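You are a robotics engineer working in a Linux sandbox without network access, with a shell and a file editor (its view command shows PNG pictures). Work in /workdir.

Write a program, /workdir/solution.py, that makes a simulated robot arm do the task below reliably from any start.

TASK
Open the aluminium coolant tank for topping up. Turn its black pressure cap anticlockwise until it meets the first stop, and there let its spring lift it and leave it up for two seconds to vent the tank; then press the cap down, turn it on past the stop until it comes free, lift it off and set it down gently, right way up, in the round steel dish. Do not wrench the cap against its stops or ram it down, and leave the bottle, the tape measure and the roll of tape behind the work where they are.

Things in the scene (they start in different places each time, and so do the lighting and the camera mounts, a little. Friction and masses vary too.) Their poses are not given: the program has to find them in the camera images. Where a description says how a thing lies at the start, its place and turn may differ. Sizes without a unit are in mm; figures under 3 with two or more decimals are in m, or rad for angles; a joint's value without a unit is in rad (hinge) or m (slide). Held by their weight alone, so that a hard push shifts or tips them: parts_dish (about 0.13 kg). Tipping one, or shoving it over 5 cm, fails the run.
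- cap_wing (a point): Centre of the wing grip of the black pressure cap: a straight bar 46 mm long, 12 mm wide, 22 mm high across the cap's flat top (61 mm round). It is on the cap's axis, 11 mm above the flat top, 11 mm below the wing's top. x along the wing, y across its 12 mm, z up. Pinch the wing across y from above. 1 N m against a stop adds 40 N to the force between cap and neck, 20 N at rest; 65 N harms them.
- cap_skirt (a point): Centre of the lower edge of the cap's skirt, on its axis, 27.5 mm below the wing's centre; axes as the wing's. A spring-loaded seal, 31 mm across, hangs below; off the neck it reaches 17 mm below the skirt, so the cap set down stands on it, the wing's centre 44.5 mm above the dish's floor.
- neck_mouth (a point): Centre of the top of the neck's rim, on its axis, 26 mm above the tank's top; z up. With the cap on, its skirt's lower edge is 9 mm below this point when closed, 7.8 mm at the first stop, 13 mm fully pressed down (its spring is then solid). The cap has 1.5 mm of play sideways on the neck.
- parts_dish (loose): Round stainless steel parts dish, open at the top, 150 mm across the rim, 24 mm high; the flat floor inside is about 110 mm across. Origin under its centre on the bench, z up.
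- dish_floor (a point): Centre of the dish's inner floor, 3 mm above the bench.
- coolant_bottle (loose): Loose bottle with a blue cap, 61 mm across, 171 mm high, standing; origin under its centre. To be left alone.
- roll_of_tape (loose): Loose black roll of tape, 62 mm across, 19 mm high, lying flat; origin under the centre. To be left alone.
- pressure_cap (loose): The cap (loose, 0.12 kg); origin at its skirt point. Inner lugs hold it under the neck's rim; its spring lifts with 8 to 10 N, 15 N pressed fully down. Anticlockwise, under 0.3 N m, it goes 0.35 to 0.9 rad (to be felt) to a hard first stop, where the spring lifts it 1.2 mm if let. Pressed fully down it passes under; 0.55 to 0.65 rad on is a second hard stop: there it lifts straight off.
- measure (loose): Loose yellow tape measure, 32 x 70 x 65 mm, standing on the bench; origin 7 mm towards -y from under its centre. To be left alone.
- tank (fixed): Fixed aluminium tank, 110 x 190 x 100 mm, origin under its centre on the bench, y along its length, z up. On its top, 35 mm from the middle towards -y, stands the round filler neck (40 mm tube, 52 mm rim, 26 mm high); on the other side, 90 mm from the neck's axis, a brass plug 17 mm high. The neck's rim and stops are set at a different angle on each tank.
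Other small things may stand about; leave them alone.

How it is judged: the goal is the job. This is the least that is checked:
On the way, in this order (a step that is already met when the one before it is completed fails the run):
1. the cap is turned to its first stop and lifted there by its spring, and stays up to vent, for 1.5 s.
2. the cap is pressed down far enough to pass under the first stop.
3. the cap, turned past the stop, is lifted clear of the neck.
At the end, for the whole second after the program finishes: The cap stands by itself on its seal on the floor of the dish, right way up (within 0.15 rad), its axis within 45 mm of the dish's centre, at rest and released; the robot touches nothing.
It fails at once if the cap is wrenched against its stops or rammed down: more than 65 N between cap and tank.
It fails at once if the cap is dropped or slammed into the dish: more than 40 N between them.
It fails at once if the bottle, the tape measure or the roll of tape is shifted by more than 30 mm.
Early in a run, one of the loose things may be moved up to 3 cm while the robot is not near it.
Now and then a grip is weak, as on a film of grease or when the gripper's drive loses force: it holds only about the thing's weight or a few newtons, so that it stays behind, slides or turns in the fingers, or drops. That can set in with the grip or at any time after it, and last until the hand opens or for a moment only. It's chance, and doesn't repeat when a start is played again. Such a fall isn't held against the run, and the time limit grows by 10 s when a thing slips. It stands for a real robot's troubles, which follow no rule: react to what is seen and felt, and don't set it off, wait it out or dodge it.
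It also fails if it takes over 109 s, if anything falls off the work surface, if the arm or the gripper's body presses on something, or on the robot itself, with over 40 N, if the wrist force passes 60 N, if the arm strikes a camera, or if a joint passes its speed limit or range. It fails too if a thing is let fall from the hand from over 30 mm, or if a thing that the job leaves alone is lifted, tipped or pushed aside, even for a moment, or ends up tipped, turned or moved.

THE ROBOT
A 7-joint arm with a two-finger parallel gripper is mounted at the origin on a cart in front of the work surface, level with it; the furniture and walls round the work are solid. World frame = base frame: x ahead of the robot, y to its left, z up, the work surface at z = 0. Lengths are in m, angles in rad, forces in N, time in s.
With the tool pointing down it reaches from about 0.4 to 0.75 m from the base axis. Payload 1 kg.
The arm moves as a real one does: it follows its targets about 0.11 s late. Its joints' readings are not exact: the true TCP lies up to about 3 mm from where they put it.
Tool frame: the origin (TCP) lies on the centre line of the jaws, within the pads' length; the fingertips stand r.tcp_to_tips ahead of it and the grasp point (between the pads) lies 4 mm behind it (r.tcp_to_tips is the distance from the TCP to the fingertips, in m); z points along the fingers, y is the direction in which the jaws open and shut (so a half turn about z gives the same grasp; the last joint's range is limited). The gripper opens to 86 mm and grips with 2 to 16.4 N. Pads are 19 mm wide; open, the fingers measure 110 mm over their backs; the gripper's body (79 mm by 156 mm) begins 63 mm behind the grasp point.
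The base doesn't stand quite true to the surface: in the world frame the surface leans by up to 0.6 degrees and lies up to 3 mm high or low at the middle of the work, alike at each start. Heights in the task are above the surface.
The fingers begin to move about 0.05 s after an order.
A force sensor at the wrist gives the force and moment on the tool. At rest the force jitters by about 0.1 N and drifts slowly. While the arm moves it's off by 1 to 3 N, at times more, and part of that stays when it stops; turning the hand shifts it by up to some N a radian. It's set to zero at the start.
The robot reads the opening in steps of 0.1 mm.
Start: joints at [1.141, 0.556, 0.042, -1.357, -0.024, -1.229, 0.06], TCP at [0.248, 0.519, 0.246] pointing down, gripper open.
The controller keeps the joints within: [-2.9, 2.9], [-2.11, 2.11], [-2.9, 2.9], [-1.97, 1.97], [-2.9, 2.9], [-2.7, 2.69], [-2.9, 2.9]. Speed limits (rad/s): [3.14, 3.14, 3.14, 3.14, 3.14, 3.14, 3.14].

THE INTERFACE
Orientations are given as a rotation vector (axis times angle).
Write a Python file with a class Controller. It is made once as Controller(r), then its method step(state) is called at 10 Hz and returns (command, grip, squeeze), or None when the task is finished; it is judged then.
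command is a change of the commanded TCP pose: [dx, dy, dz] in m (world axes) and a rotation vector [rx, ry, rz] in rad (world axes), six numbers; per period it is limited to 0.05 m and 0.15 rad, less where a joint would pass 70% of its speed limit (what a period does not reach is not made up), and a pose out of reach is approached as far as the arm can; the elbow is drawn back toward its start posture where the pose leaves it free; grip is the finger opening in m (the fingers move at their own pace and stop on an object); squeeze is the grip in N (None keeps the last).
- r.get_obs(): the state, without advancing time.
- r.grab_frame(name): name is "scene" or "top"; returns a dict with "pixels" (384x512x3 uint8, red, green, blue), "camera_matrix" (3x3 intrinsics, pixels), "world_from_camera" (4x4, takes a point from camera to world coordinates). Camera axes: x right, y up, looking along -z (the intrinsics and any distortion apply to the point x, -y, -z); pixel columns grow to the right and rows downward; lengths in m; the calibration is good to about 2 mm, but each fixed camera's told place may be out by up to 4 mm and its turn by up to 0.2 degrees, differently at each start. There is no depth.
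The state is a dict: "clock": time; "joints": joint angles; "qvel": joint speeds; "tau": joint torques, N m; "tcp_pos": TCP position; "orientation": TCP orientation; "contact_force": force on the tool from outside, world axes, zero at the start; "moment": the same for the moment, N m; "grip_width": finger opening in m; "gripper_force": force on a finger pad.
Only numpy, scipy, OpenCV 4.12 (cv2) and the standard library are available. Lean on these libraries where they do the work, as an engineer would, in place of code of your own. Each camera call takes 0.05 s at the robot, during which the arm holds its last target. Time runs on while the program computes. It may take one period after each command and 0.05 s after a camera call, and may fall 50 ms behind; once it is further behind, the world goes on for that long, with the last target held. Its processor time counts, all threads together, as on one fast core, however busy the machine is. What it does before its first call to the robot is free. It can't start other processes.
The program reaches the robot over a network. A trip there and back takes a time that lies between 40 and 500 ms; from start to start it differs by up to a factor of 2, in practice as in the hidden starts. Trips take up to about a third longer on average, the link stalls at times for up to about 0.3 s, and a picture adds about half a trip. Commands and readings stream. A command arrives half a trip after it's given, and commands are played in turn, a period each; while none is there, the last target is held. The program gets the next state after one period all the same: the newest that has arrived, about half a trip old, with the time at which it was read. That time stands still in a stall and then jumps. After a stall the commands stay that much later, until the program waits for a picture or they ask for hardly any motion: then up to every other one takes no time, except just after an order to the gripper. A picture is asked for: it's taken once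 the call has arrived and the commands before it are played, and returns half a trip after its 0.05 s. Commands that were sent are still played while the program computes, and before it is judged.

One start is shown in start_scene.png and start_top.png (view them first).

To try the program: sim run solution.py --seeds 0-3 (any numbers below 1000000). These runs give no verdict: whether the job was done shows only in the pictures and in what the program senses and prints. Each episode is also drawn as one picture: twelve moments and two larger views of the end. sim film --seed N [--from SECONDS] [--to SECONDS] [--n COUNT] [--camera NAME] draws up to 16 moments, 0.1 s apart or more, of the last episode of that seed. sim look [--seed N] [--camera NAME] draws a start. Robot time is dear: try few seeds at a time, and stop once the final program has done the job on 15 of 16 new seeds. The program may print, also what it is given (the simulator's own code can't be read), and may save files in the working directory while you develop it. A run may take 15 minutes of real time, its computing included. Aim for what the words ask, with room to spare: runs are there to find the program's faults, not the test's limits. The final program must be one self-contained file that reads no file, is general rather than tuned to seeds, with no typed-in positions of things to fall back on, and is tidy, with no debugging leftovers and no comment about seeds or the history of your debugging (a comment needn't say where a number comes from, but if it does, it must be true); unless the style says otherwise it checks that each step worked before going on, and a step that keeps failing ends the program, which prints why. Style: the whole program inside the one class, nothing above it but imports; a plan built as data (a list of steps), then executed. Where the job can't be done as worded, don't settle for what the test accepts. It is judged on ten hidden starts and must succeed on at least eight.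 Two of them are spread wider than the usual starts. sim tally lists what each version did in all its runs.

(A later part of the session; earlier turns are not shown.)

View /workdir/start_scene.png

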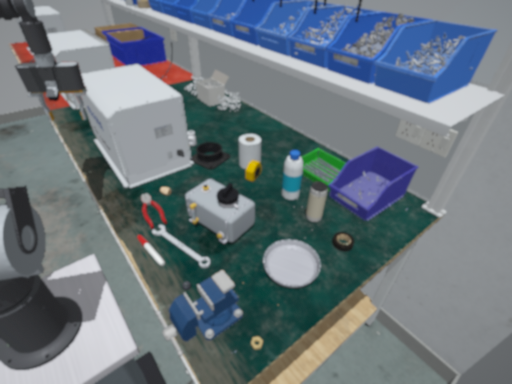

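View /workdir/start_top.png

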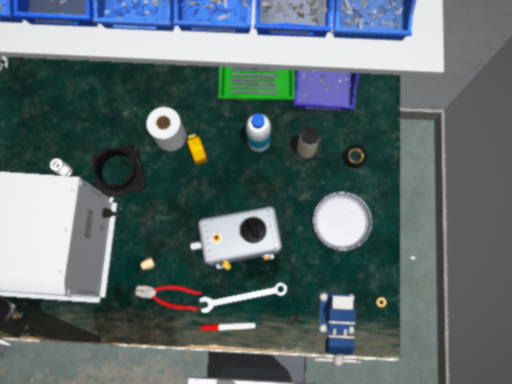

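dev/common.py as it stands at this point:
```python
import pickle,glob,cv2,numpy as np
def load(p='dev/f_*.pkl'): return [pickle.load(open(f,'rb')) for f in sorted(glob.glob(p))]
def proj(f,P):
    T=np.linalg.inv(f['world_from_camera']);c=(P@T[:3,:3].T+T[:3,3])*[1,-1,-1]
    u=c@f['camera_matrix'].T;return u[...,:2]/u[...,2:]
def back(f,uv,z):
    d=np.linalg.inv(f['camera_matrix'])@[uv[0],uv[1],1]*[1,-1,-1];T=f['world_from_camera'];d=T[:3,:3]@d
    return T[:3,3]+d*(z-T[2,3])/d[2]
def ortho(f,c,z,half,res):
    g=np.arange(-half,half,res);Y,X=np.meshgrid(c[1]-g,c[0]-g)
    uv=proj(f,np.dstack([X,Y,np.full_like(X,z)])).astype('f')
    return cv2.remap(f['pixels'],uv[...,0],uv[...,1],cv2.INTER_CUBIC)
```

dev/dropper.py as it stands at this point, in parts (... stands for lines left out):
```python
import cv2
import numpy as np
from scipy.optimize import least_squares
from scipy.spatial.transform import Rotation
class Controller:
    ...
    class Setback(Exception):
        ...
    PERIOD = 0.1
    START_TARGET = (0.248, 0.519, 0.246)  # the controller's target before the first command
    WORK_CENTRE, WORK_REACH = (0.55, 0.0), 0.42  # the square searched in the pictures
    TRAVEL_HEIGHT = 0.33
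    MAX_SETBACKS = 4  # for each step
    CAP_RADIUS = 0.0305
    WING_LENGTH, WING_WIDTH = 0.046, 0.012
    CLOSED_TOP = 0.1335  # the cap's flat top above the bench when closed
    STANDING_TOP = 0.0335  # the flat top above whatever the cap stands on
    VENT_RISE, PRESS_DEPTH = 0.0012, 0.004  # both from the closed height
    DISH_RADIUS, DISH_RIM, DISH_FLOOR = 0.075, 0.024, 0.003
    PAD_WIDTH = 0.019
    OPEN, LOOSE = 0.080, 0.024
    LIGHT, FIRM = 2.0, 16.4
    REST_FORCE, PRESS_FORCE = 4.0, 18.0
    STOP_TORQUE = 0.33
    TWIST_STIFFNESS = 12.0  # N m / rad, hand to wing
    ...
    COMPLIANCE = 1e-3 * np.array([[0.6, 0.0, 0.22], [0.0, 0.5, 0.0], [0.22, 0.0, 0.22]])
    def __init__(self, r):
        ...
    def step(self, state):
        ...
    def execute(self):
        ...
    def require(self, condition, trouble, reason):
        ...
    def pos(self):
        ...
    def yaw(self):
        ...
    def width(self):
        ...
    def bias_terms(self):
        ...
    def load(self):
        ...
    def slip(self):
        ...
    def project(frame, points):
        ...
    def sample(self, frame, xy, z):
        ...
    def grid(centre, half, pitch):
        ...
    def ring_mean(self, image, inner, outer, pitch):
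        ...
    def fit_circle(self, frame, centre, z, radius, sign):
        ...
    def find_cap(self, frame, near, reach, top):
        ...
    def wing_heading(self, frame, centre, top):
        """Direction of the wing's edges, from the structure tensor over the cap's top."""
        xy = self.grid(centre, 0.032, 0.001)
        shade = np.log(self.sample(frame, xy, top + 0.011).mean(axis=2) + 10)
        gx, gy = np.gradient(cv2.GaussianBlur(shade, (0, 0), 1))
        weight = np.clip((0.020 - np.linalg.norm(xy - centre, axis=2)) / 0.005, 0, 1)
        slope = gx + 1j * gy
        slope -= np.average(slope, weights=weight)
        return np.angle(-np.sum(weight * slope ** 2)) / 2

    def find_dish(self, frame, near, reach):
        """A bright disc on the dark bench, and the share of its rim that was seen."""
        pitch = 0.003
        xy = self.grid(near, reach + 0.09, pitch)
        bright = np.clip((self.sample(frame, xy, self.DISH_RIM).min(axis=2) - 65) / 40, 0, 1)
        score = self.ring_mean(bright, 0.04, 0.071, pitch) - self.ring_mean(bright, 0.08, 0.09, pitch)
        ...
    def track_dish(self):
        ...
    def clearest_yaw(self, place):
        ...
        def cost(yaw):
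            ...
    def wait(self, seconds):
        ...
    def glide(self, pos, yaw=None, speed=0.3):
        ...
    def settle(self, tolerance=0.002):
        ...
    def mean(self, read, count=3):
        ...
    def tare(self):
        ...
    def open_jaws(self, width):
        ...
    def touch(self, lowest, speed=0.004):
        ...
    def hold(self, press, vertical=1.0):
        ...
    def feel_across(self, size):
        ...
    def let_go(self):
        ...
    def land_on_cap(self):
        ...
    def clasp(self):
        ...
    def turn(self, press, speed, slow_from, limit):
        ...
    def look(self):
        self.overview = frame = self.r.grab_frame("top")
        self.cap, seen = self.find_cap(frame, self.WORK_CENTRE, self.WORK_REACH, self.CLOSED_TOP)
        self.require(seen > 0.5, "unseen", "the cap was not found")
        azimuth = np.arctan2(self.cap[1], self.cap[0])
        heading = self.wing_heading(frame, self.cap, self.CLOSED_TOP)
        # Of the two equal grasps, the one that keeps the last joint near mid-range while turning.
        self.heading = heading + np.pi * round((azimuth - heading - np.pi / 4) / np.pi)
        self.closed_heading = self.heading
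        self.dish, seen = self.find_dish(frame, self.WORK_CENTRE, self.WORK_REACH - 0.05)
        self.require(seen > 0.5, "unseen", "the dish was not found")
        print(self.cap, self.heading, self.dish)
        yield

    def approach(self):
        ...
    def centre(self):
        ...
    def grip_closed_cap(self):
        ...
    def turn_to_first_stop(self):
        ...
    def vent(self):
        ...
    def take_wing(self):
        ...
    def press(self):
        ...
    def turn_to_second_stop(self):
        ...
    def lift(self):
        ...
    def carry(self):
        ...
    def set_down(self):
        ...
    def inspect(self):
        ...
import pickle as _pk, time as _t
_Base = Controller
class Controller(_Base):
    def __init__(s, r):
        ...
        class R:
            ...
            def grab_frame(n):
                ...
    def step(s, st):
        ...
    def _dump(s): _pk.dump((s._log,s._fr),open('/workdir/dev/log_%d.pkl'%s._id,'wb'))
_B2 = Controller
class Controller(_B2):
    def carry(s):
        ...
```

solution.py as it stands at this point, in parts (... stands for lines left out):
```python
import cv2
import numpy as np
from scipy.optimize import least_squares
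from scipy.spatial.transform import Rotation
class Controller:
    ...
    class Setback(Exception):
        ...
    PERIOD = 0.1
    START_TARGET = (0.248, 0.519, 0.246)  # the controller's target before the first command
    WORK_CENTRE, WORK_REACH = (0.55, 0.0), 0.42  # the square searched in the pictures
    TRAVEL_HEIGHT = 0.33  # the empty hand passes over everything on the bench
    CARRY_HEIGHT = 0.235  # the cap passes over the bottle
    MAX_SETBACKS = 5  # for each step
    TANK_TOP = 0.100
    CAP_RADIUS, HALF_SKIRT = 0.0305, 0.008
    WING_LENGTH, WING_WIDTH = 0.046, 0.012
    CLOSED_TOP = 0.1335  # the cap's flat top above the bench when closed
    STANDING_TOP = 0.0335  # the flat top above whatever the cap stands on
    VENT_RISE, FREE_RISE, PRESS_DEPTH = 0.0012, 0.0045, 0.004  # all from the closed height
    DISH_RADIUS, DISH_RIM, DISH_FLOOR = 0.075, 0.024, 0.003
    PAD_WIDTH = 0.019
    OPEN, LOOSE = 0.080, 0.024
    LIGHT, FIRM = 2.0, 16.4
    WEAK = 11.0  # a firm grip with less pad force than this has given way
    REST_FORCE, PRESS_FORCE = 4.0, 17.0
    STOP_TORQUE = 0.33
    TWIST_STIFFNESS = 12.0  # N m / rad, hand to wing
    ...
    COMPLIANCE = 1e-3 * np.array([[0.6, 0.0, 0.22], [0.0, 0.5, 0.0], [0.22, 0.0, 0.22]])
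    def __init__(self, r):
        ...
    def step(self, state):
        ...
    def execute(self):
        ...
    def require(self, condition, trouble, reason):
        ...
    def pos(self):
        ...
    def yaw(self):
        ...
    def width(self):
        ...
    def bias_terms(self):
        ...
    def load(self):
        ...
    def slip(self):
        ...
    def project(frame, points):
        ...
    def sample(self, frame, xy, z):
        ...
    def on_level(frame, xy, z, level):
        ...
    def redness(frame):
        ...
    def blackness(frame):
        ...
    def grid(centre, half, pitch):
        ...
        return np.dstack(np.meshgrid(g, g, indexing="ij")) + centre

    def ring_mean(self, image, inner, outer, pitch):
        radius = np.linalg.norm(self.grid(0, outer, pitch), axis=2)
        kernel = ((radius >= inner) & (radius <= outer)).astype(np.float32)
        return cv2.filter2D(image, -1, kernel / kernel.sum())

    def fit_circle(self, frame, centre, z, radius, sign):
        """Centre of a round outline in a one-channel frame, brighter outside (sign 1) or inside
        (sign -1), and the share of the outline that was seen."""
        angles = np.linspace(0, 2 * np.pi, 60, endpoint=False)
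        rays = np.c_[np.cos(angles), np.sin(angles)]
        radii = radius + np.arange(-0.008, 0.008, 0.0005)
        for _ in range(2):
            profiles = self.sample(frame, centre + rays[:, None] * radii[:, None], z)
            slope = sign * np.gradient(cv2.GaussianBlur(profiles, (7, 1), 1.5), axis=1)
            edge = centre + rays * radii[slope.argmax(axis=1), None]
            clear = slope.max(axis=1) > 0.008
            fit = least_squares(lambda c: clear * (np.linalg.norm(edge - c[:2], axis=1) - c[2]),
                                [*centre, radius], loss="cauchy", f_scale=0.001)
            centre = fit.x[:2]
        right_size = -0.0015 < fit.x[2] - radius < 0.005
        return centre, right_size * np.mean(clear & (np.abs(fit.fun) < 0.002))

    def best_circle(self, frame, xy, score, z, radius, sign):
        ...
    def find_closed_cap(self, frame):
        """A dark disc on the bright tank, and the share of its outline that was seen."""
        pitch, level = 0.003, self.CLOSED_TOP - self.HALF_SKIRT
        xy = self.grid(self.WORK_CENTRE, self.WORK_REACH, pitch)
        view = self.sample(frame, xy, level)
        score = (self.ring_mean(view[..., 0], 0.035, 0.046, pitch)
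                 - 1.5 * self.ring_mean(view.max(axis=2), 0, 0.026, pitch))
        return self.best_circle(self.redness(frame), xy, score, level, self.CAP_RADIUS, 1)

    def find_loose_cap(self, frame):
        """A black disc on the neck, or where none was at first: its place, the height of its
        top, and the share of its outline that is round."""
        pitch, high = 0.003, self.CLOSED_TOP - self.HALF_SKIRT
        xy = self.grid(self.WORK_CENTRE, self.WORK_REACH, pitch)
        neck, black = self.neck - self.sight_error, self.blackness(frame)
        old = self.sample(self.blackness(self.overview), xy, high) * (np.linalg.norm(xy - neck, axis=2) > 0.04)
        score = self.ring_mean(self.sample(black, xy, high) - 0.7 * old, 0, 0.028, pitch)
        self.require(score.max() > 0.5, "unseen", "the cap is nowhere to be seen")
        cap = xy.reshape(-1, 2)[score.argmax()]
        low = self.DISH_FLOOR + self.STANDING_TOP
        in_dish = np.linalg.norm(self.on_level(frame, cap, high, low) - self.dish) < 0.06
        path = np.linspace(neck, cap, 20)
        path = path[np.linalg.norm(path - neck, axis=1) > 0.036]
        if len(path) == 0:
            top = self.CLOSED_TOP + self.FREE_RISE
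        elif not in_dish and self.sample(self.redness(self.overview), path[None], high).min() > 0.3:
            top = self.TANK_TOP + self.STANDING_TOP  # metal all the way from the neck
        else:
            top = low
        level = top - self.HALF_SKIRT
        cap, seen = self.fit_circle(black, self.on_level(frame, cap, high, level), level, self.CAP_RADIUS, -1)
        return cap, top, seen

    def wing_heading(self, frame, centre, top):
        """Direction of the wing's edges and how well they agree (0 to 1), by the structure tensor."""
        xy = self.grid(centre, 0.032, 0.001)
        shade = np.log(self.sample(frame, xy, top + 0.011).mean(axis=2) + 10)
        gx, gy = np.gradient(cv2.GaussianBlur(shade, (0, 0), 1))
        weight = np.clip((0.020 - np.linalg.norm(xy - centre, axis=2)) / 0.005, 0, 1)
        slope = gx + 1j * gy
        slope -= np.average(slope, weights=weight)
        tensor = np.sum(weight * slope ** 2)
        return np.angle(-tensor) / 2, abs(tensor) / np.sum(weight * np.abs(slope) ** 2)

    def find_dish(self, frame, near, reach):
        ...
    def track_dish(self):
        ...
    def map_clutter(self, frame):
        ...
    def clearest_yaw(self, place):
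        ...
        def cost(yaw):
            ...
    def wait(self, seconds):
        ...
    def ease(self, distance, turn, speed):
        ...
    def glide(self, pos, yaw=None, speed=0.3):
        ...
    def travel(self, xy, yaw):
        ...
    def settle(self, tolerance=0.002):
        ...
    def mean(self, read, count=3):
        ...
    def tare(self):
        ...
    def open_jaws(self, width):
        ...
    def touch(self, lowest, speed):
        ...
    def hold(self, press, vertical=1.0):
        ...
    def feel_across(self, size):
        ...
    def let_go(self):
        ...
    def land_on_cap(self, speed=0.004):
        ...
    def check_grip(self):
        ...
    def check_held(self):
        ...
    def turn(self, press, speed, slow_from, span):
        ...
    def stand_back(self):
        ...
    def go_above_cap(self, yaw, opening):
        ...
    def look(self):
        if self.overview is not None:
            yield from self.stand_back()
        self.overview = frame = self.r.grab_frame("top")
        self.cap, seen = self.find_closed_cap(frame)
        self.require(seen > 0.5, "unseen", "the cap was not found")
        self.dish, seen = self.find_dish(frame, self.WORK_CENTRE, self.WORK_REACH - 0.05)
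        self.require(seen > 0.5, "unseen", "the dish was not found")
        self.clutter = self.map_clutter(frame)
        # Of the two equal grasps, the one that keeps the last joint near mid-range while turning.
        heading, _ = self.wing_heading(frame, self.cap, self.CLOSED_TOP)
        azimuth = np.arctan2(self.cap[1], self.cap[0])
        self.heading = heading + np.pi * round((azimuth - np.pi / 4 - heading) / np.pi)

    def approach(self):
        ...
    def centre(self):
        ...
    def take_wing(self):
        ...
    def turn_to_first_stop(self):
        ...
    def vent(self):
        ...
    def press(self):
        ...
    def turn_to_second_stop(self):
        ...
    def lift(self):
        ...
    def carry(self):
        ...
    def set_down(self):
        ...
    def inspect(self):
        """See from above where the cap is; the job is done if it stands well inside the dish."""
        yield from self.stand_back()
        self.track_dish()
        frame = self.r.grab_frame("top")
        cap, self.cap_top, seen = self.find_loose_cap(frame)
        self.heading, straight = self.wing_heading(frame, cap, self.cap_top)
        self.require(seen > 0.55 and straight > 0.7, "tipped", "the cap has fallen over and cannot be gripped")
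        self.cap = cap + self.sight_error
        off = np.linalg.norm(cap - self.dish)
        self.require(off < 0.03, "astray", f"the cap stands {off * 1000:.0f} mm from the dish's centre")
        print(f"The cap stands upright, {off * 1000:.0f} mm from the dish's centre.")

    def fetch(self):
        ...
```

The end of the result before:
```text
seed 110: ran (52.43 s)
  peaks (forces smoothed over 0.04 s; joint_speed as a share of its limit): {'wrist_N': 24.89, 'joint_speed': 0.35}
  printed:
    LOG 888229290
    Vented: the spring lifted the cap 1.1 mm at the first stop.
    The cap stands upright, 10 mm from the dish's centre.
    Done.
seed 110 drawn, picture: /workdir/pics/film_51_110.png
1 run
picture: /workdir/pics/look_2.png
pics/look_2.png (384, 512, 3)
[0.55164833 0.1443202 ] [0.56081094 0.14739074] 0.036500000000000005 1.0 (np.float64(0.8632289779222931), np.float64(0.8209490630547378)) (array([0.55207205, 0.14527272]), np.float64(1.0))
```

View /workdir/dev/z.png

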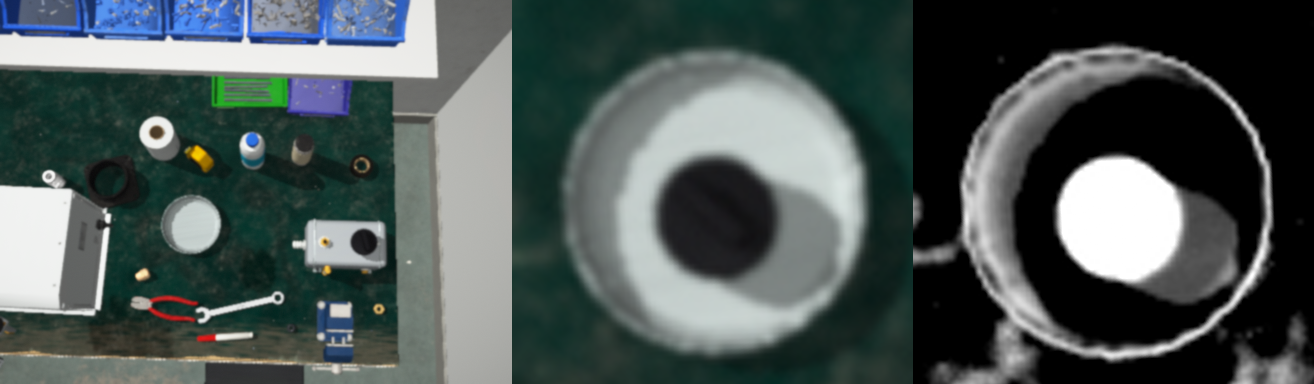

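```bash
cd /workdir; mkdir -p dev/looks; for s in $(seq 200 259); do f=$(sim look --seed $s --camera top | awk '/picture/{print $2}'); mv $f dev/looks/$s.png; done
cat > dev/t4.py <<'E'
import sys,glob;sys.path[:0]=['.','dev']
from solution import *
from common import load,ortho
D=load()
class R:
    tcp_to_tips=.008
    def get_obs(s): return D[0]['obs']
c=Controller(R());A=[];rows=[]
for p in sorted(glob.glob('dev/looks/*.png')):
    f=dict(D[3]['top'][0],pixels=cv2.imread(p)[...,::-1].copy())
    cap,s=c.find_closed_cap(f);d,s2=c.find_dish(f,c.WORK_CENTRE,.37);a,q=c.wing_heading(f,cap,.1335)
    rows.append([int(p[-7:-4]),*cap,s,*d,s2,a,q])
    o=ortho(f,cap,.1445,.04,.0005).astype('f');m=np.median(o[50:110,50:110]);o=np.clip(o*110/m,0,255).astype('uint8');v=np.array([-np.sin(a),-np.cos(a)])
    for k in(1,-1):cv2.line(o,tuple((80+k*v*60).astype(int)),tuple((80+k*v*80).astype(int)),(255,0,0),2)
    cv2.putText(o,'%s %.2f'%(p[-7:-4],q),(0,12),0,.45,(0,0,255));A.append(o[:160,:160])
np.set_printoptions(precision=2,suppress=True,linewidth=150);r=np.array(rows);print(r.min(0),r.max(0),r[np.argsort(r[:,8])[:5]],r[np.argsort(r[:,3])[:3]],r[np.argsort(r[:,6])[:3]],sep='\n')
cv2.imwrite('dev/z.png',np.vstack([np.hstack(A[i:i+10]) for i in range(0,60,10)])[...,::-1])
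E
python3 dev/t4.py
```

View /workdir/dev/z.png

```text
[200.     0.44  -0.27   0.63   0.45  -0.25   0.97  -0.37   0.64]
[259.     0.66   0.21   1.     0.63   0.27   1.     0.75   0.98]
[[229.     0.55   0.02   1.     0.62  -0.16   1.     0.15   0.64]
 [218.     0.56   0.12   1.     0.49  -0.17   1.     0.42   0.73]
 [211.     0.54   0.09   1.     0.48  -0.21   1.     0.54   0.75]
 [258.     0.6   -0.13   1.     0.56   0.16   0.97  -0.27   0.78]
 [209.     0.51  -0.04   0.75   0.5    0.27   1.    -0.37   0.79]]
[[212.     0.55  -0.26   0.63   0.54   0.01   1.     0.53   0.95]
 [244.     0.49  -0.24   0.65   0.58   0.22   1.     0.33   0.96]
 [230.     0.62  -0.2    0.68   0.46   0.09   1.     0.75   0.97]]
[[213.     0.48  -0.04   0.8    0.52   0.2    0.97   0.12   0.93]
 [219.     0.57  -0.21   0.93   0.56   0.11   0.97   0.74   0.98]
 [222.     0.54  -0.21   1.     0.45   0.26   0.97   0.62   0.96]]
```

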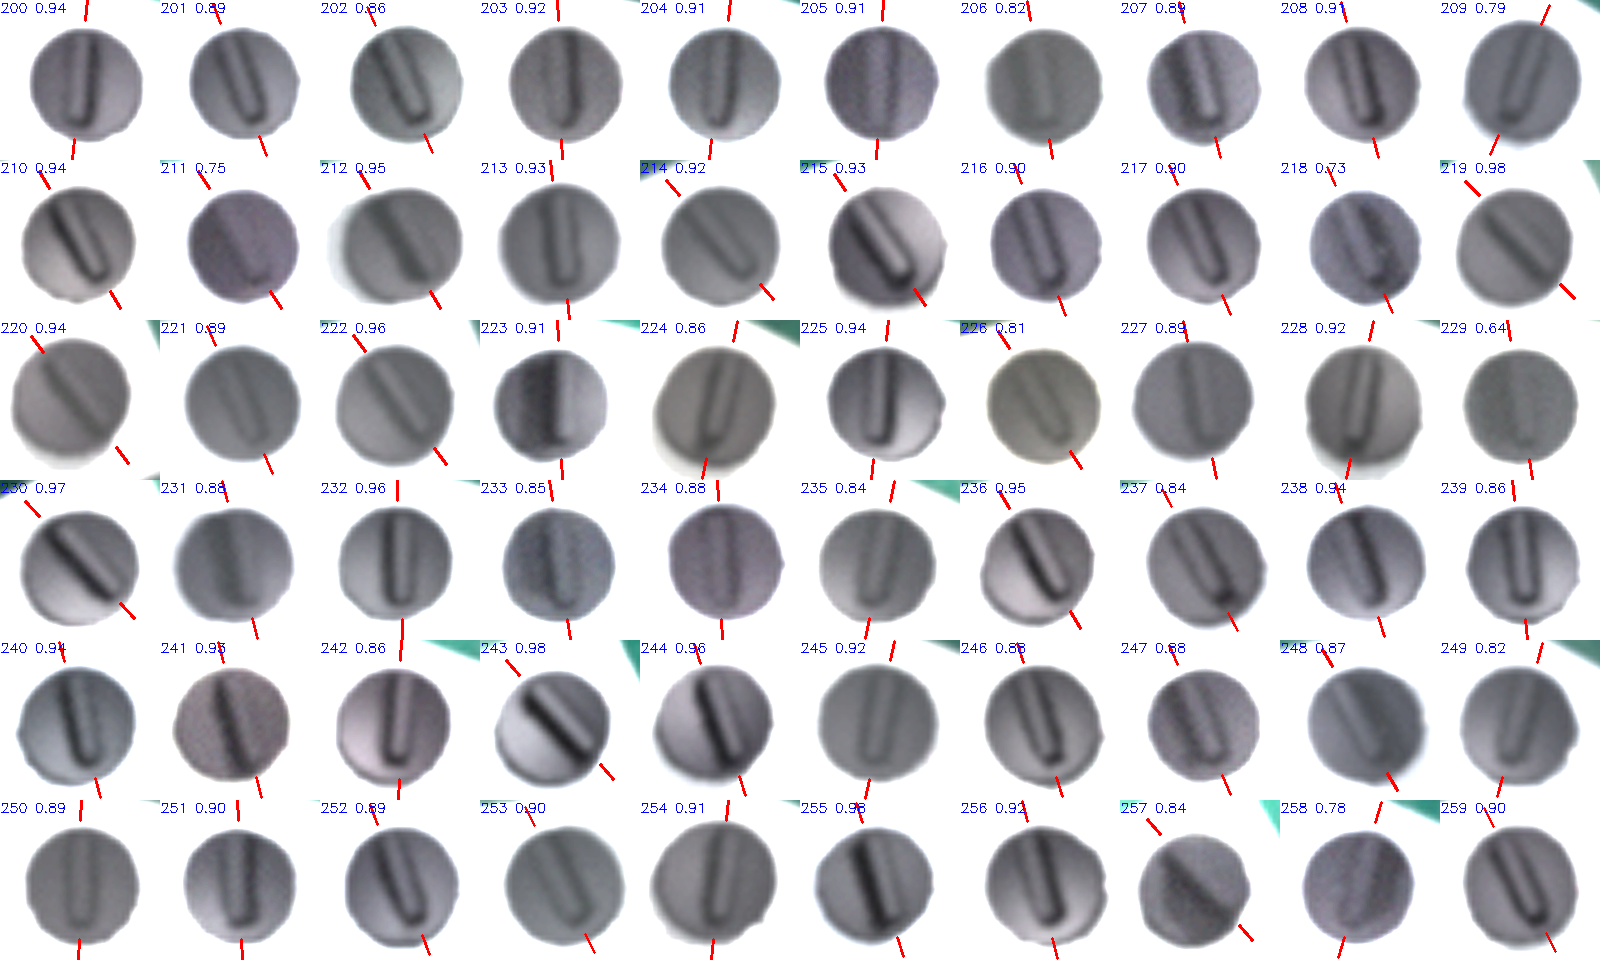

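```bash
cd /workdir; python3 - <<'E'
s=open('solution.py').read()
def rep(a,b):
    global s
    assert s.count(a)==1,(a,s.count(a))
    s=s.replace(a,b)
rep('''        """Direction of the wing's edges and how well they agree (0 to 1), by the structure tensor."""''','''        """Direction of the wing's edges, from the structure tensor over the cap's top."""''')
rep("        tensor = np.sum(weight * slope ** 2)\n        return np.angle(-tensor) / 2, abs(tensor) / np.sum(weight * np.abs(slope) ** 2)\n",'''        return np.angle(-np.sum(weight * slope ** 2)) / 2

    def shows_underside(self, frame, centre, top):
        """The cap's top is all black; underneath it has bright metal parts."""
        xy = self.grid(centre, 0.022, 0.001)
        red = self.sample(self.redness(frame), xy, top)[np.linalg.norm(xy - centre, axis=2) < 0.022]
        return red.max() - np.median(red) > 0.3
''')
rep("heading, _ = self.wing_heading","heading = self.wing_heading")
rep('''        self.heading, straight = self.wing_heading(frame, cap, self.cap_top)
        self.require(seen > 0.55 and straight > 0.7, "tipped", "the cap has fallen over and cannot be gripped")
''','''        upright = seen > 0.55 and not self.shows_underside(frame, cap, self.cap_top - self.HALF_SKIRT)
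        self.require(upright, "tipped", "the cap has fallen over and cannot be gripped")
        self.heading = self.wing_heading(frame, cap, self.cap_top)
''')
rep("np.abs(fit.fun) < 0.002","np.abs(fit.fun) < 0.003")
rep('''        return self.best_circle(self.redness(frame), xy, score, level, self.CAP_RADIUS, 1)''','''        # Clipped, so that the edge of the cap's shadow on the tank does not compete with its own.
        red = np.minimum(self.redness(frame)["pixels"], 0.55)
        return self.best_circle(dict(frame, pixels=red), xy, score, level, self.CAP_RADIUS, 1)''')
open('solution.py','w').write(s)
E
cat > dev/t5.py <<'E'
import sys,glob,pickle;sys.path[:0]=['.','dev']
from solution import *
from common import load
np.set_printoptions(precision=4,suppress=True,linewidth=150)
D=load()
class R:
    tcp_to_tips=.008
    def get_obs(s): return D[0]['obs']
c=Controller(R());rows=[];rad=[]
import solution
ls=solution.least_squares
def spy(*a,**k):
    r=ls(*a,**k);rad.append(r.x[2]);return r
solution.least_squares=spy
fr=[dict(D[3]['top'][0],pixels=cv2.imread(p)[...,::-1].copy()) for p in sorted(glob.glob('dev/looks/*.png'))]+[d['top'][0] for d in D]
for f in fr:
    cap,s=c.find_closed_cap(f);r=rad[-1];c2,s2=c.fit_circle(c.redness(f),cap,.1255,.0305,1);r2=rad[-1]
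    xy=c.grid(cap,.022,.001);red=c.sample(c.redness(f),xy,.1255)[np.linalg.norm(xy-cap,axis=2)<.022]
    rows.append([s,r,s2,r2,np.linalg.norm(cap-c2),red.max()-np.median(red),c.find_dish(f,c.WORK_CENTRE,.37)[1]])
r=np.array(rows);print(r.min(0),r.max(0),sep='\n')
for p in sorted(glob.glob('dev/log_*.pkl')):
    L,F=pickle.load(open(p,'rb'));T=[f[2] for f in F if f[0]=='top']
    if L[-1]['tcp_pos'][1]<.45: continue
    c.overview=T[0];c.neck=c.find_closed_cap(T[0])[0];c.sight_error=np.zeros(2);c.dish=c.find_dish(T[-1],c.WORK_CENTRE,.37)[0]
    q,top,seen=c.find_loose_cap(T[-1]);xy=c.grid(q,.022,.001);red=c.sample(c.redness(T[-1]),xy,top-.008)[np.linalg.norm(xy-q,axis=2)<.022]
    print(p,round(seen,2),round(rad[-1],4),round(red.max()-np.median(red),2))
E
python3 dev/t5.py
```

```text
[0.     0.0293 0.7833 0.03   0.     0.0167 0.95  ]
[1.     0.0317 1.     0.0336 0.002  0.1705 1.    ]
dev/log_182859740.pkl 1.0 0.0306 0.07
dev/log_233260007.pkl 0.0 0.0288 0.02
dev/log_233528108.pkl 0.92 0.0298 0.57
dev/log_235302741.pkl 0.98 0.0309 0.1
dev/log_383036975.pkl 1.0 0.0307 0.11
dev/log_389347383.pkl 0.0 0.0286 0.03
dev/log_411410387.pkl 1.0 0.0306 0.03
dev/log_45382046.pkl 1.0 0.0298 0.1
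dev/log_455243062.pkl 1.0 0.0296 0.13
dev/log_459850503.pkl 1.0 0.0293 0.1
dev/log_510852454.pkl 1.0 0.0312 0.09
dev/log_59521947.pkl 0.98 0.0313 0.05
dev/log_601076347.pkl 1.0 0.0309 0.06
dev/log_66284060.pkl 1.0 0.0296 0.04
dev/log_888229290.pkl 1.0 0.0313 0.03
dev/log_907807137.pkl 1.0 0.0295 0.04
```

```bash
cd /workdir; python3 - <<'E'
s=open('solution.py').read()
i=s.index("        # Clipped, so");j=s.index("\n    def find_loose_cap")
s=s[:i]+"        return self.best_circle(self.redness(frame), xy, score, level, self.CAP_RADIUS, 1)\n"+s[j:]
open('solution.py','w').write(s)
E
cat >> dev/t5.py <<'E'
    _,s2=c.fit_circle(c.redness(T[-1]),q,top-.008,.0305,1);r2=rad[-1]
    xy=c.grid(q,.03,.001);rr=np.linalg.norm(xy-q,axis=2)
    a=np.linspace(0,2*np.pi,48);ring=q+.027*np.c_[np.cos(a),np.sin(a)]
    b=c.sample(c.blackness(T[-1]),ring[None],top-.008)[0]
    rs=np.arange(.02,.045,.0005);P=c.sample(c.blackness(T[-1]),q+np.c_[np.cos(a),np.sin(a)][:,None]*rs[:,None],top-.008)
    e=rs[(P<.75).argmax(1)];print('      red',round(s2,2),round(r2,4),'ringmin',b.min().round(2),'edge',np.percentile(e,[5,50,95]))
E
python3 dev/t5.py
```

```text
[0.7167 0.03   0.     0.0301 0.     0.0164 0.95  ]
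[1.     0.0354 1.     0.0357 0.0032 0.1691 1.    ]
dev/log_182859740.pkl 1.0 0.0306 0.07
      red 0.98 0.0313 ringmin 0.98 edge [0.0292 0.03   0.0315]
dev/log_233260007.pkl 0.0 0.0288 0.02
      red 0.97 0.0295 ringmin 0.37 edge [0.0267 0.0285 0.0305]
dev/log_233528108.pkl 0.92 0.0298 0.57
      red 0.0 0.0242 ringmin 0.07 edge [0.0227 0.0293 0.031 ]
dev/log_235302741.pkl 0.98 0.0309 0.1
      red 0.0 0.0366 ringmin 0.99 edge [0.0295 0.0305 0.0325]
dev/log_383036975.pkl 1.0 0.0307 0.11
      red 1.0 0.0313 ringmin 1.0 edge [0.0295 0.03   0.031 ]
dev/log_389347383.pkl 0.0 0.0286 0.03
      red 0.0 0.029 ringmin -0.07 edge [0.025  0.0283 0.0298]
dev/log_411410387.pkl 1.0 0.0306 0.03
      red 1.0 0.0304 ringmin 1.0 edge [0.0295 0.03   0.0305]
dev/log_45382046.pkl 1.0 0.0298 0.1
      red 1.0 0.0311 ringmin 0.9 edge [0.0285 0.0293 0.03  ]
dev/log_455243062.pkl 1.0 0.0296 0.13
      red 1.0 0.0309 ringmin 0.54 edge [0.02   0.0285 0.0298]
dev/log_459850503.pkl 1.0 0.0293 0.1
      red 1.0 0.0303 ringmin 0.86 edge [0.028  0.029  0.0295]
dev/log_510852454.pkl 1.0 0.0312 0.09
      red 0.85 0.0316 ringmin 0.97 edge [0.029  0.0305 0.0315]
dev/log_59521947.pkl 0.98 0.0313 0.05
      red 0.95 0.0323 ringmin 1.0 edge [0.0295 0.0305 0.0315]
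dev/log_601076347.pkl 1.0 0.0309 0.06
      red 0.95 0.0312 ringmin 0.89 edge [0.028  0.0305 0.031 ]
dev/log_66284060.pkl 1.0 0.0296 0.04
      red 1.0 0.0309 ringmin 0.65 edge [0.0275 0.029  0.0298]
dev/log_888229290.pkl 1.0 0.0313 0.03
      red 1.0 0.0308 ringmin 1.0 edge [0.0297 0.031  0.032 ]
dev/log_907807137.pkl 1.0 0.0295 0.04
      red 1.0 0.0309 ringmin 0.71 edge [0.0272 0.0288 0.0295]
```

```bash
cd /workdir; python3 - <<'E'
s=open('solution.py').read()
def rep(a,b):
    global s
    assert s.count(a)==1,(a,s.count(a))
    s=s.replace(a,b)
rep('''        """Direction of the wing's edges, from the structure tensor over the cap's top."""''','''        """Direction of the wing's edges and how well they agree (0 to 1), by the structure tensor."""''')
rep("        return np.angle(-np.sum(weight * slope ** 2)) / 2\n","        tensor = np.sum(weight * slope ** 2)\n        return np.angle(-tensor) / 2, abs(tensor) / np.sum(weight * np.abs(slope) ** 2)\n")
rep("        heading = self.wing_heading","        heading, _ = self.wing_heading")
rep('''        upright = seen > 0.55 and not self.shows_underside(frame, cap, self.cap_top - self.HALF_SKIRT)
        self.require(upright, "tipped", "the cap has fallen over and cannot be gripped")
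        self.heading = self.wing_heading(frame, cap, self.cap_top)
''','''        self.heading, straight = self.wing_heading(frame, cap, self.cap_top)
        # Glare shrinks the outline and dim light hides the wing, so either sign will do.
        level = seen > 0.55 or straight > 0.7
        upright = level and not self.shows_underside(frame, cap, self.cap_top - self.HALF_SKIRT)
        self.require(upright, "tipped", "the cap has fallen over and cannot be gripped")
''')
rep("def fit_circle(self, frame, centre, z, radius, sign):","def fit_circle(self, frame, centre, z, radius, sign, undersize=0.004):")
rep("-0.0015 < fit.x[2] - radius < 0.005","-undersize < fit.x[2] - radius < 0.006")
rep('''        cap, seen = self.fit_circle(black, self.on_level(frame, cap, high, level), level, self.CAP_RADIUS, -1)
''','''        cap = self.on_level(frame, cap, high, level)
        cap, seen = self.fit_circle(black, cap, level, self.CAP_RADIUS, -1, undersize=0.0012)
''')
rep("the share of its outline that is round.","the share of its outline that is a full-size circle, as a tipped cap's is not.")
rep('''        return self.best_circle(self.redness(frame), xy, score, level, self.CAP_RADIUS, 1)''','''        # On a log scale the cap's own edge is stronger than that of its shadow on the tank.
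        shade = dict(frame, pixels=0.3 * np.log(self.redness(frame)["pixels"] + 0.15))
        return self.best_circle(shade, xy, score, level, self.CAP_RADIUS, 1)''')
open('solution.py','w').write(s)
E
sed -i '/^    _,s2=/,$d' dev/t5.py; echo "    print('     ',round(c.wing_heading(T[-1],q,top)[1],2))" >> dev/t5.py; python3 dev/t5.py | paste - - ; python3 dev/t4.py | head -8; awk 'length>120' solution.py
```

```text
[0.8    0.029  0.7667 0.0301 0.     0.0162 0.95  ]	[1.     0.0322 1.     0.0337 0.0033 0.1686 1.    ]
dev/log_182859740.pkl 1.0 0.0306 0.07	      0.78
dev/log_233260007.pkl 0.0 0.0288 0.02	      0.29
dev/log_233528108.pkl 0.92 0.0298 0.57	      0.39
dev/log_235302741.pkl 0.98 0.0309 0.1	      0.93
dev/log_383036975.pkl 1.0 0.0307 0.11	      0.93
dev/log_389347383.pkl 0.0 0.0286 0.03	      0.46
dev/log_411410387.pkl 1.0 0.0306 0.03	      0.91
dev/log_45382046.pkl 1.0 0.0298 0.1	      0.86
dev/log_455243062.pkl 1.0 0.0296 0.13	      0.97
dev/log_459850503.pkl 1.0 0.0293 0.1	      0.96
dev/log_510852454.pkl 1.0 0.0312 0.09	      0.92
dev/log_59521947.pkl 0.98 0.0313 0.05	      0.87
dev/log_601076347.pkl 1.0 0.0309 0.06	      0.97
dev/log_66284060.pkl 1.0 0.0296 0.04	      0.88
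dev/log_888229290.pkl 1.0 0.0313 0.03	      0.82
dev/log_907807137.pkl 1.0 0.0295 0.04	      0.92
[200.     0.44  -0.27   0.8    0.45  -0.25   0.97  -0.35   0.62]
[259.     0.66   0.21   1.     0.63   0.27   1.     0.76   0.98]
[[229.     0.55   0.02   1.     0.62  -0.16   1.     0.15   0.62]
 [218.     0.56   0.12   1.     0.49  -0.17   1.     0.42   0.73]
 [211.     0.54   0.09   1.     0.48  -0.21   1.     0.54   0.75]
 [258.     0.6   -0.13   1.     0.56   0.16   0.97  -0.27   0.78]
 [206.     0.53   0.17   1.     0.54  -0.23   1.     0.16   0.81]]
[[220.     0.51  -0.26   0.8    0.57   0.08   1.     0.63   0.95]
```

```bash
cd /workdir; sim run solution.py --seeds 300-315 | grep -v -e drawn -e printed; sim tally | tail -2; python3 - <<'E'
import cv2,glob,numpy as np
im=[cv2.imread(sorted(glob.glob(f'pics/film_*_{s}.png'))[-1]) for s in range(300,316)]
t=[cv2.resize(i[790:1090,740:1130],None,fx=1.25,fy=1.25,interpolation=2) for i in im]
cv2.imwrite('dev/end_b.png',np.vstack([np.hstack(t[k:k+4]) for k in range(0,16,4)]))
E
```

View /workdir/dev/end_b.png

```text
seed 300: ran (52.85 s, 0.11 s of it while the program computed)
  peaks (forces smoothed over 0.04 s; joint_speed as a share of its limit): {'wrist_N': 24.79, 'joint_speed': 0.34}
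    Vented: the spring lifted the cap 1.2 mm at the first stop.
    The cap stands upright, 3 mm from the dish's centre.
    Done.
seed 301: ran (53.68 s, 0.07 s of it while the program computed)
  peaks (forces smoothed over 0.04 s; joint_speed as a share of its limit): {'wrist_N': 23.6, 'joint_speed': 0.34}
    Vented: the spring lifted the cap 1.2 mm at the first stop.
    The cap stands upright, 10 mm from the dish's centre.
    Done.
seed 302: ran (52.76 s, 0.12 s of it while the program computed)
  peaks (forces smoothed over 0.04 s; joint_speed as a share of its limit): {'wrist_N': 24.66, 'joint_speed': 0.44}
    Vented: the spring lifted the cap 1.2 mm at the first stop.
    The cap stands upright, 5 mm from the dish's centre.
    Done.
seed 303: ran (50.78 s, 0.12 s of it while the program computed)
  peaks (forces smoothed over 0.04 s; joint_speed as a share of its limit): {'wrist_N': 23.11, 'joint_speed': 0.34}
    Vented: the spring lifted the cap 1.2 mm at the first stop.
    The cap stands upright, 4 mm from the dish's centre.
    Done.
seed 304: ran (49.74 s, 0.07 s of it while the program computed)
  peaks (forces smoothed over 0.04 s; joint_speed as a share of its limit): {'wrist_N': 22.9, 'joint_speed': 0.37}
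    Vented: the spring lifted the cap 1.1 mm at the first stop.
    The cap stands upright, 6 mm from the dish's centre.
    Done.
seed 305: ran (53.81 s, 0.07 s of it while the program computed)
  peaks (forces smoothed over 0.04 s; joint_speed as a share of its limit): {'wrist_N': 25.85, 'joint_speed': 0.47}
    Vented: the spring lifted the cap 1.1 mm at the first stop.
    The cap stands upright, 5 mm from the dish's centre.
    Done.
seed 306: ran (57.35 s, 0.07 s of it while the program computed)
  peaks (forces smoothed over 0.04 s; joint_speed as a share of its limit): {'wrist_N': 23.2, 'joint_speed': 0.32}
    Vented: the spring lifted the cap 1.1 mm at the first stop.
    The cap stands upright, 2 mm from the dish's centre.
    Done.
seed 307: ran (65.67 s, 0.12 s of it while the program computed)
  peaks (forces smoothed over 0.04 s; joint_speed as a share of its limit): {'wrist_N': 21.79, 'joint_speed': 0.42}
    Vented: the spring lifted the cap 1.2 mm at the first stop.
    28.6 s, grip again: the grip has weakened to 6 N
    42.2 s, turn to second stop: the wing slid in the jaws at the second stop
    The cap stands upright, 8 mm from the dish's centre.
    Done.
seed 308: ran (52.77 s, 0.06 s of it while the program computed)
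  peaks (forces smoothed over 0.04 s; joint_speed as a share of its limit): {'wrist_N': 23.2, 'joint_speed': 0.34}
    Vented: the spring lifted the cap 1.2 mm at the first stop.
    The cap stands upright, 4 mm from the dish's centre.
    Done.
seed 309: ran (50.22 s)
  peaks (forces smoothed over 0.04 s; joint_speed as a share of its limit): {'wrist_N': 22.94, 'joint_speed': 0.38}
    Vented: the spring lifted the cap 1.2 mm at the first stop.
    The cap stands upright, 7 mm from the dish's centre.
    Done.
seed 310: ran (49.43 s, 0.11 s of it while the program computed)
  peaks (forces smoothed over 0.04 s; joint_speed as a share of its limit): {'wrist_N': 22.88, 'joint_speed': 0.4}
    Vented: the spring lifted the cap 1.2 mm at the first stop.
    The cap stands upright, 2 mm from the dish's centre.
    Done.
seed 311: ran (51.44 s, 0.11 s of it while the program computed)
  peaks (forces smoothed over 0.04 s; joint_speed as a share of its limit): {'wrist_N': 25.58, 'joint_speed': 0.44}
    Vented: the spring lifted the cap 1.1 mm at the first stop.
    The cap stands upright, 6 mm from the dish's centre.
    Done.
seed 312: ran (57.23 s, 0.11 s of it while the program computed)
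  peaks (forces smoothed over 0.04 s; joint_speed as a share of its limit): {'wrist_N': 27.21, 'joint_speed': 0.32}
    Vented: the spring lifted the cap 1.2 mm at the first stop.
    The cap stands upright, 7 mm from the dish's centre.
    Done.
seed 313: ran (51.06 s, 0.07 s of it while the program computed)
  peaks (forces smoothed over 0.04 s; joint_speed as a share of its limit): {'wrist_N': 23.95, 'joint_speed': 0.36}
    Vented: the spring lifted the cap 1.2 mm at the first stop.
    The cap stands upright, 6 mm from the dish's centre.
    Done.
seed 314: ran (55.18 s)
  peaks (forces smoothed over 0.04 s; joint_speed as a share of its limit): {'wrist_N': 27.46, 'joint_speed': 0.39}
    Vented: the spring lifted the cap 1.2 mm at the first stop.
    28.2 s, grip again: the grip has weakened to 4 N
    The cap stands upright, 6 mm from the dish's centre.
    Done.
seed 315: ran (51.78 s, 0.07 s of it while the program computed)
  peaks (forces smoothed over 0.04 s; joint_speed as a share of its limit): {'wrist_N': 27.09, 'joint_speed': 0.43}
    Vented: the spring lifted the cap 1.1 mm at the first stop.
    The cap stands upright, 5 mm from the dish's centre.
    Done.
16 run
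version 12, dev/logged.py: 1 runs, on seeds 110; peak wrist force 25 N, highest fall 0 mm, largest shift of a thing to be left alone 0 mm
version 13, solution.py as it stands: 16 runs, on seeds 300-315; peak wrist force 28 N, highest fall 0 mm, largest shift of a thing to be left alone 0 mm
```

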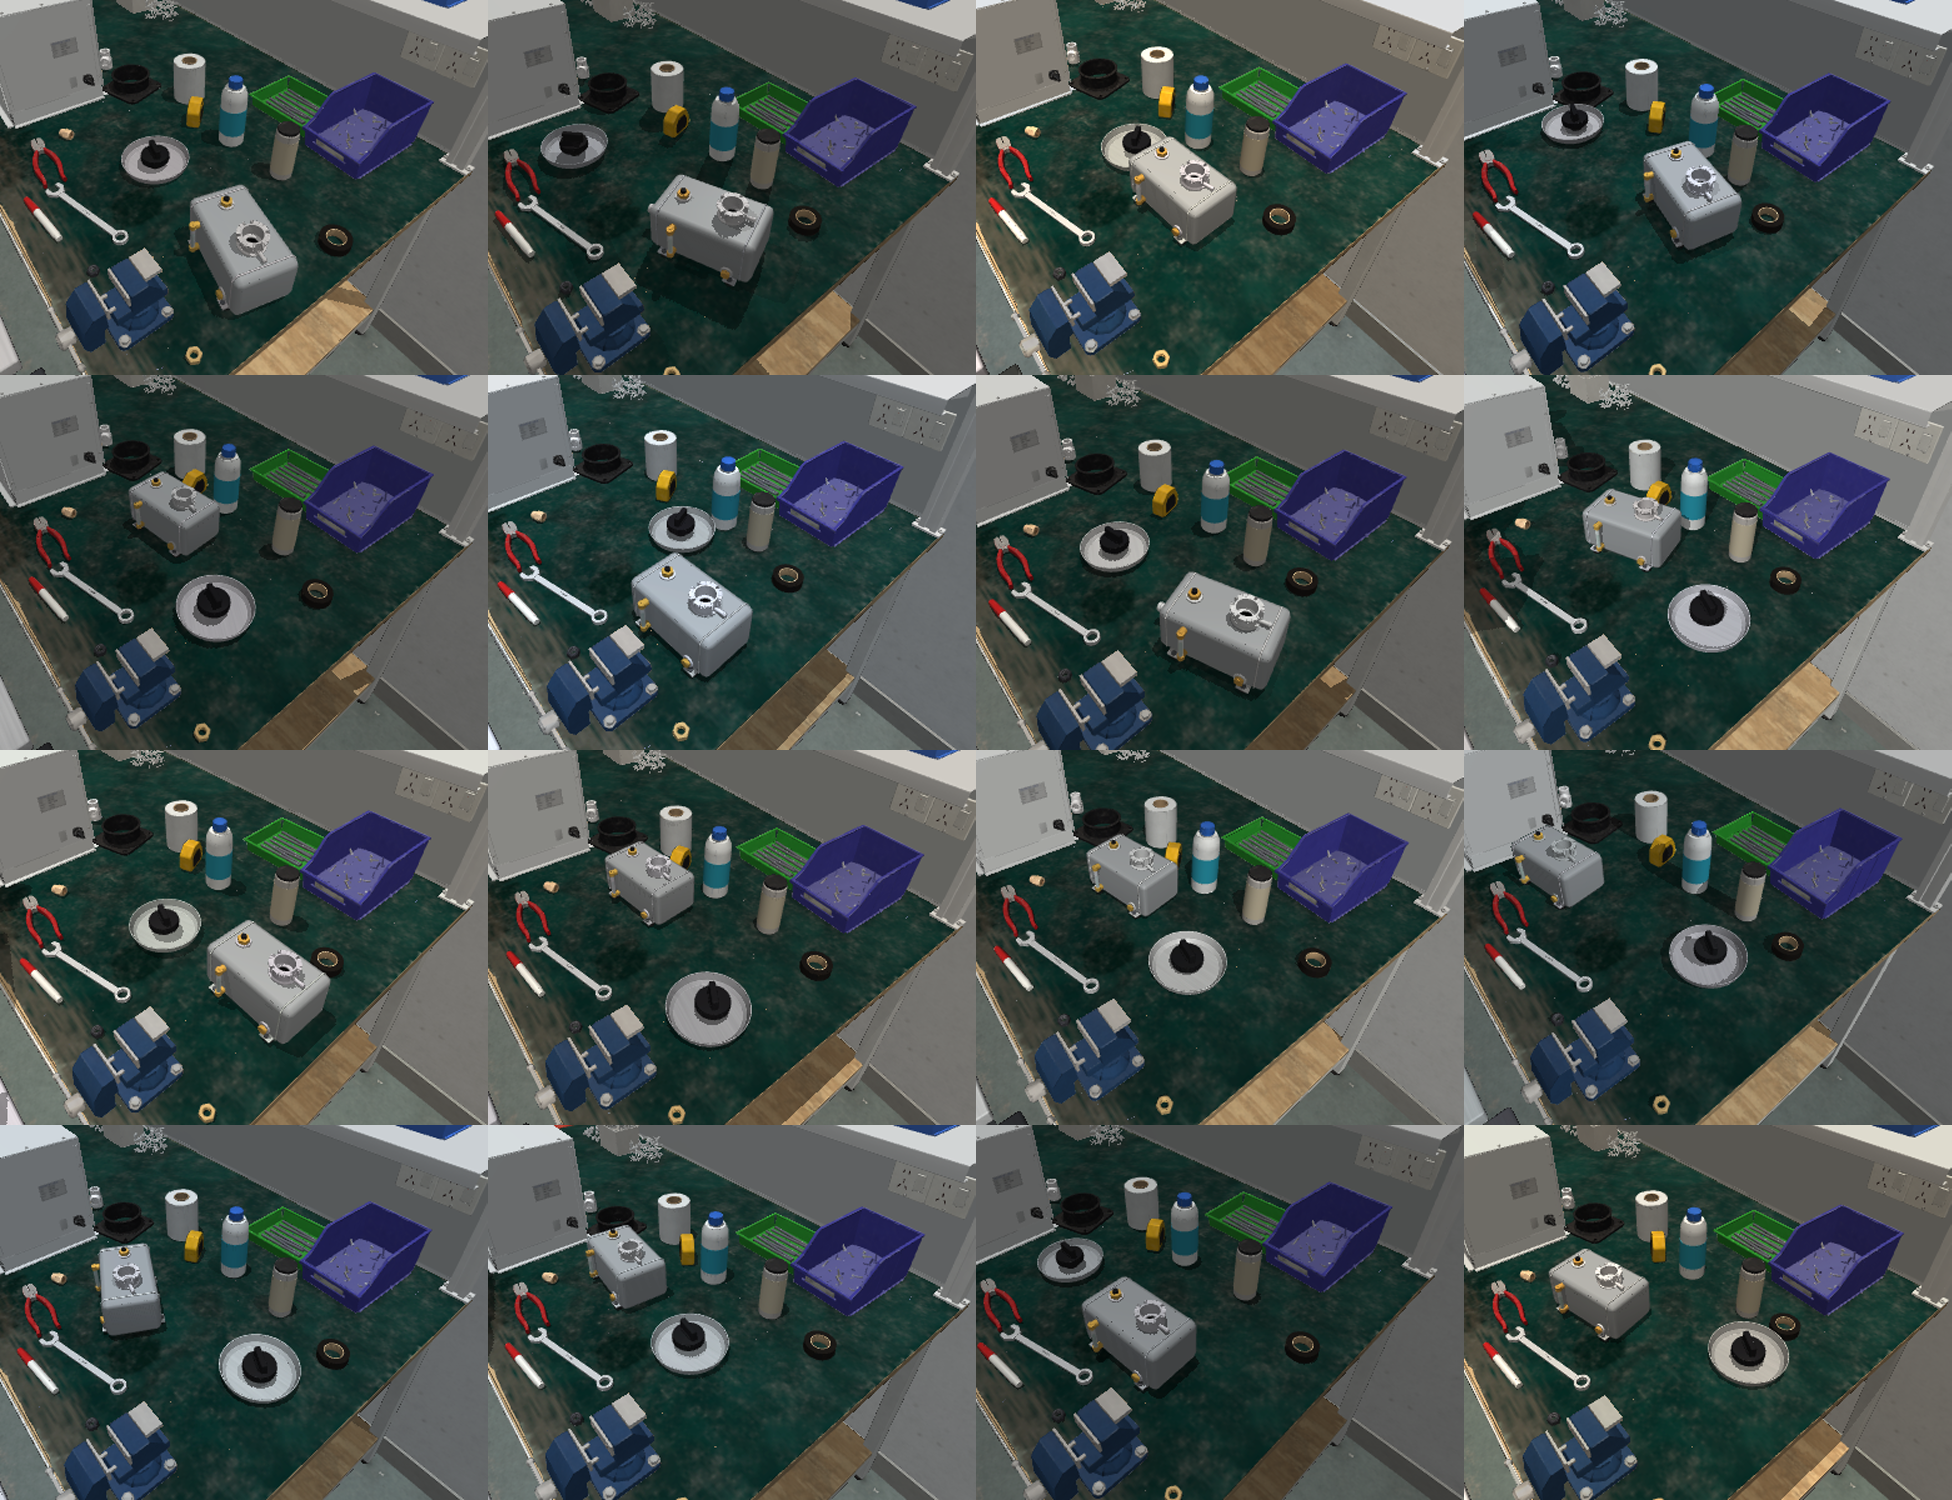

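```bash
cd /workdir; grep -n -e 'print(' -e 'open(' -e -i seed solution.py 2>/dev/null; head -8 solution.py; wc -l solution.py
```

```text
solution.py:102:                print(f"{self.state['clock']:.1f} s, {name}: {reason}")
solution.py:105:                    print(f"Giving up: '{name}' keeps failing: {reason}.")
solution.py:110:        print("Done.")
solution.py:532:        print(f"Vented: the spring lifted the cap {rise * 1000:.1f} mm at the first stop.")
solution.py:609:        print(f"The cap stands upright, {off * 1000:.0f} mm from the dish's centre.")
import cv2
import numpy as np
from scipy.optimize import least_squares
from scipy.spatial.transform import Rotation


class Controller:
    """Vents the coolant tank, takes its pressure cap off and stands it in the dish.
619 solution.py
```

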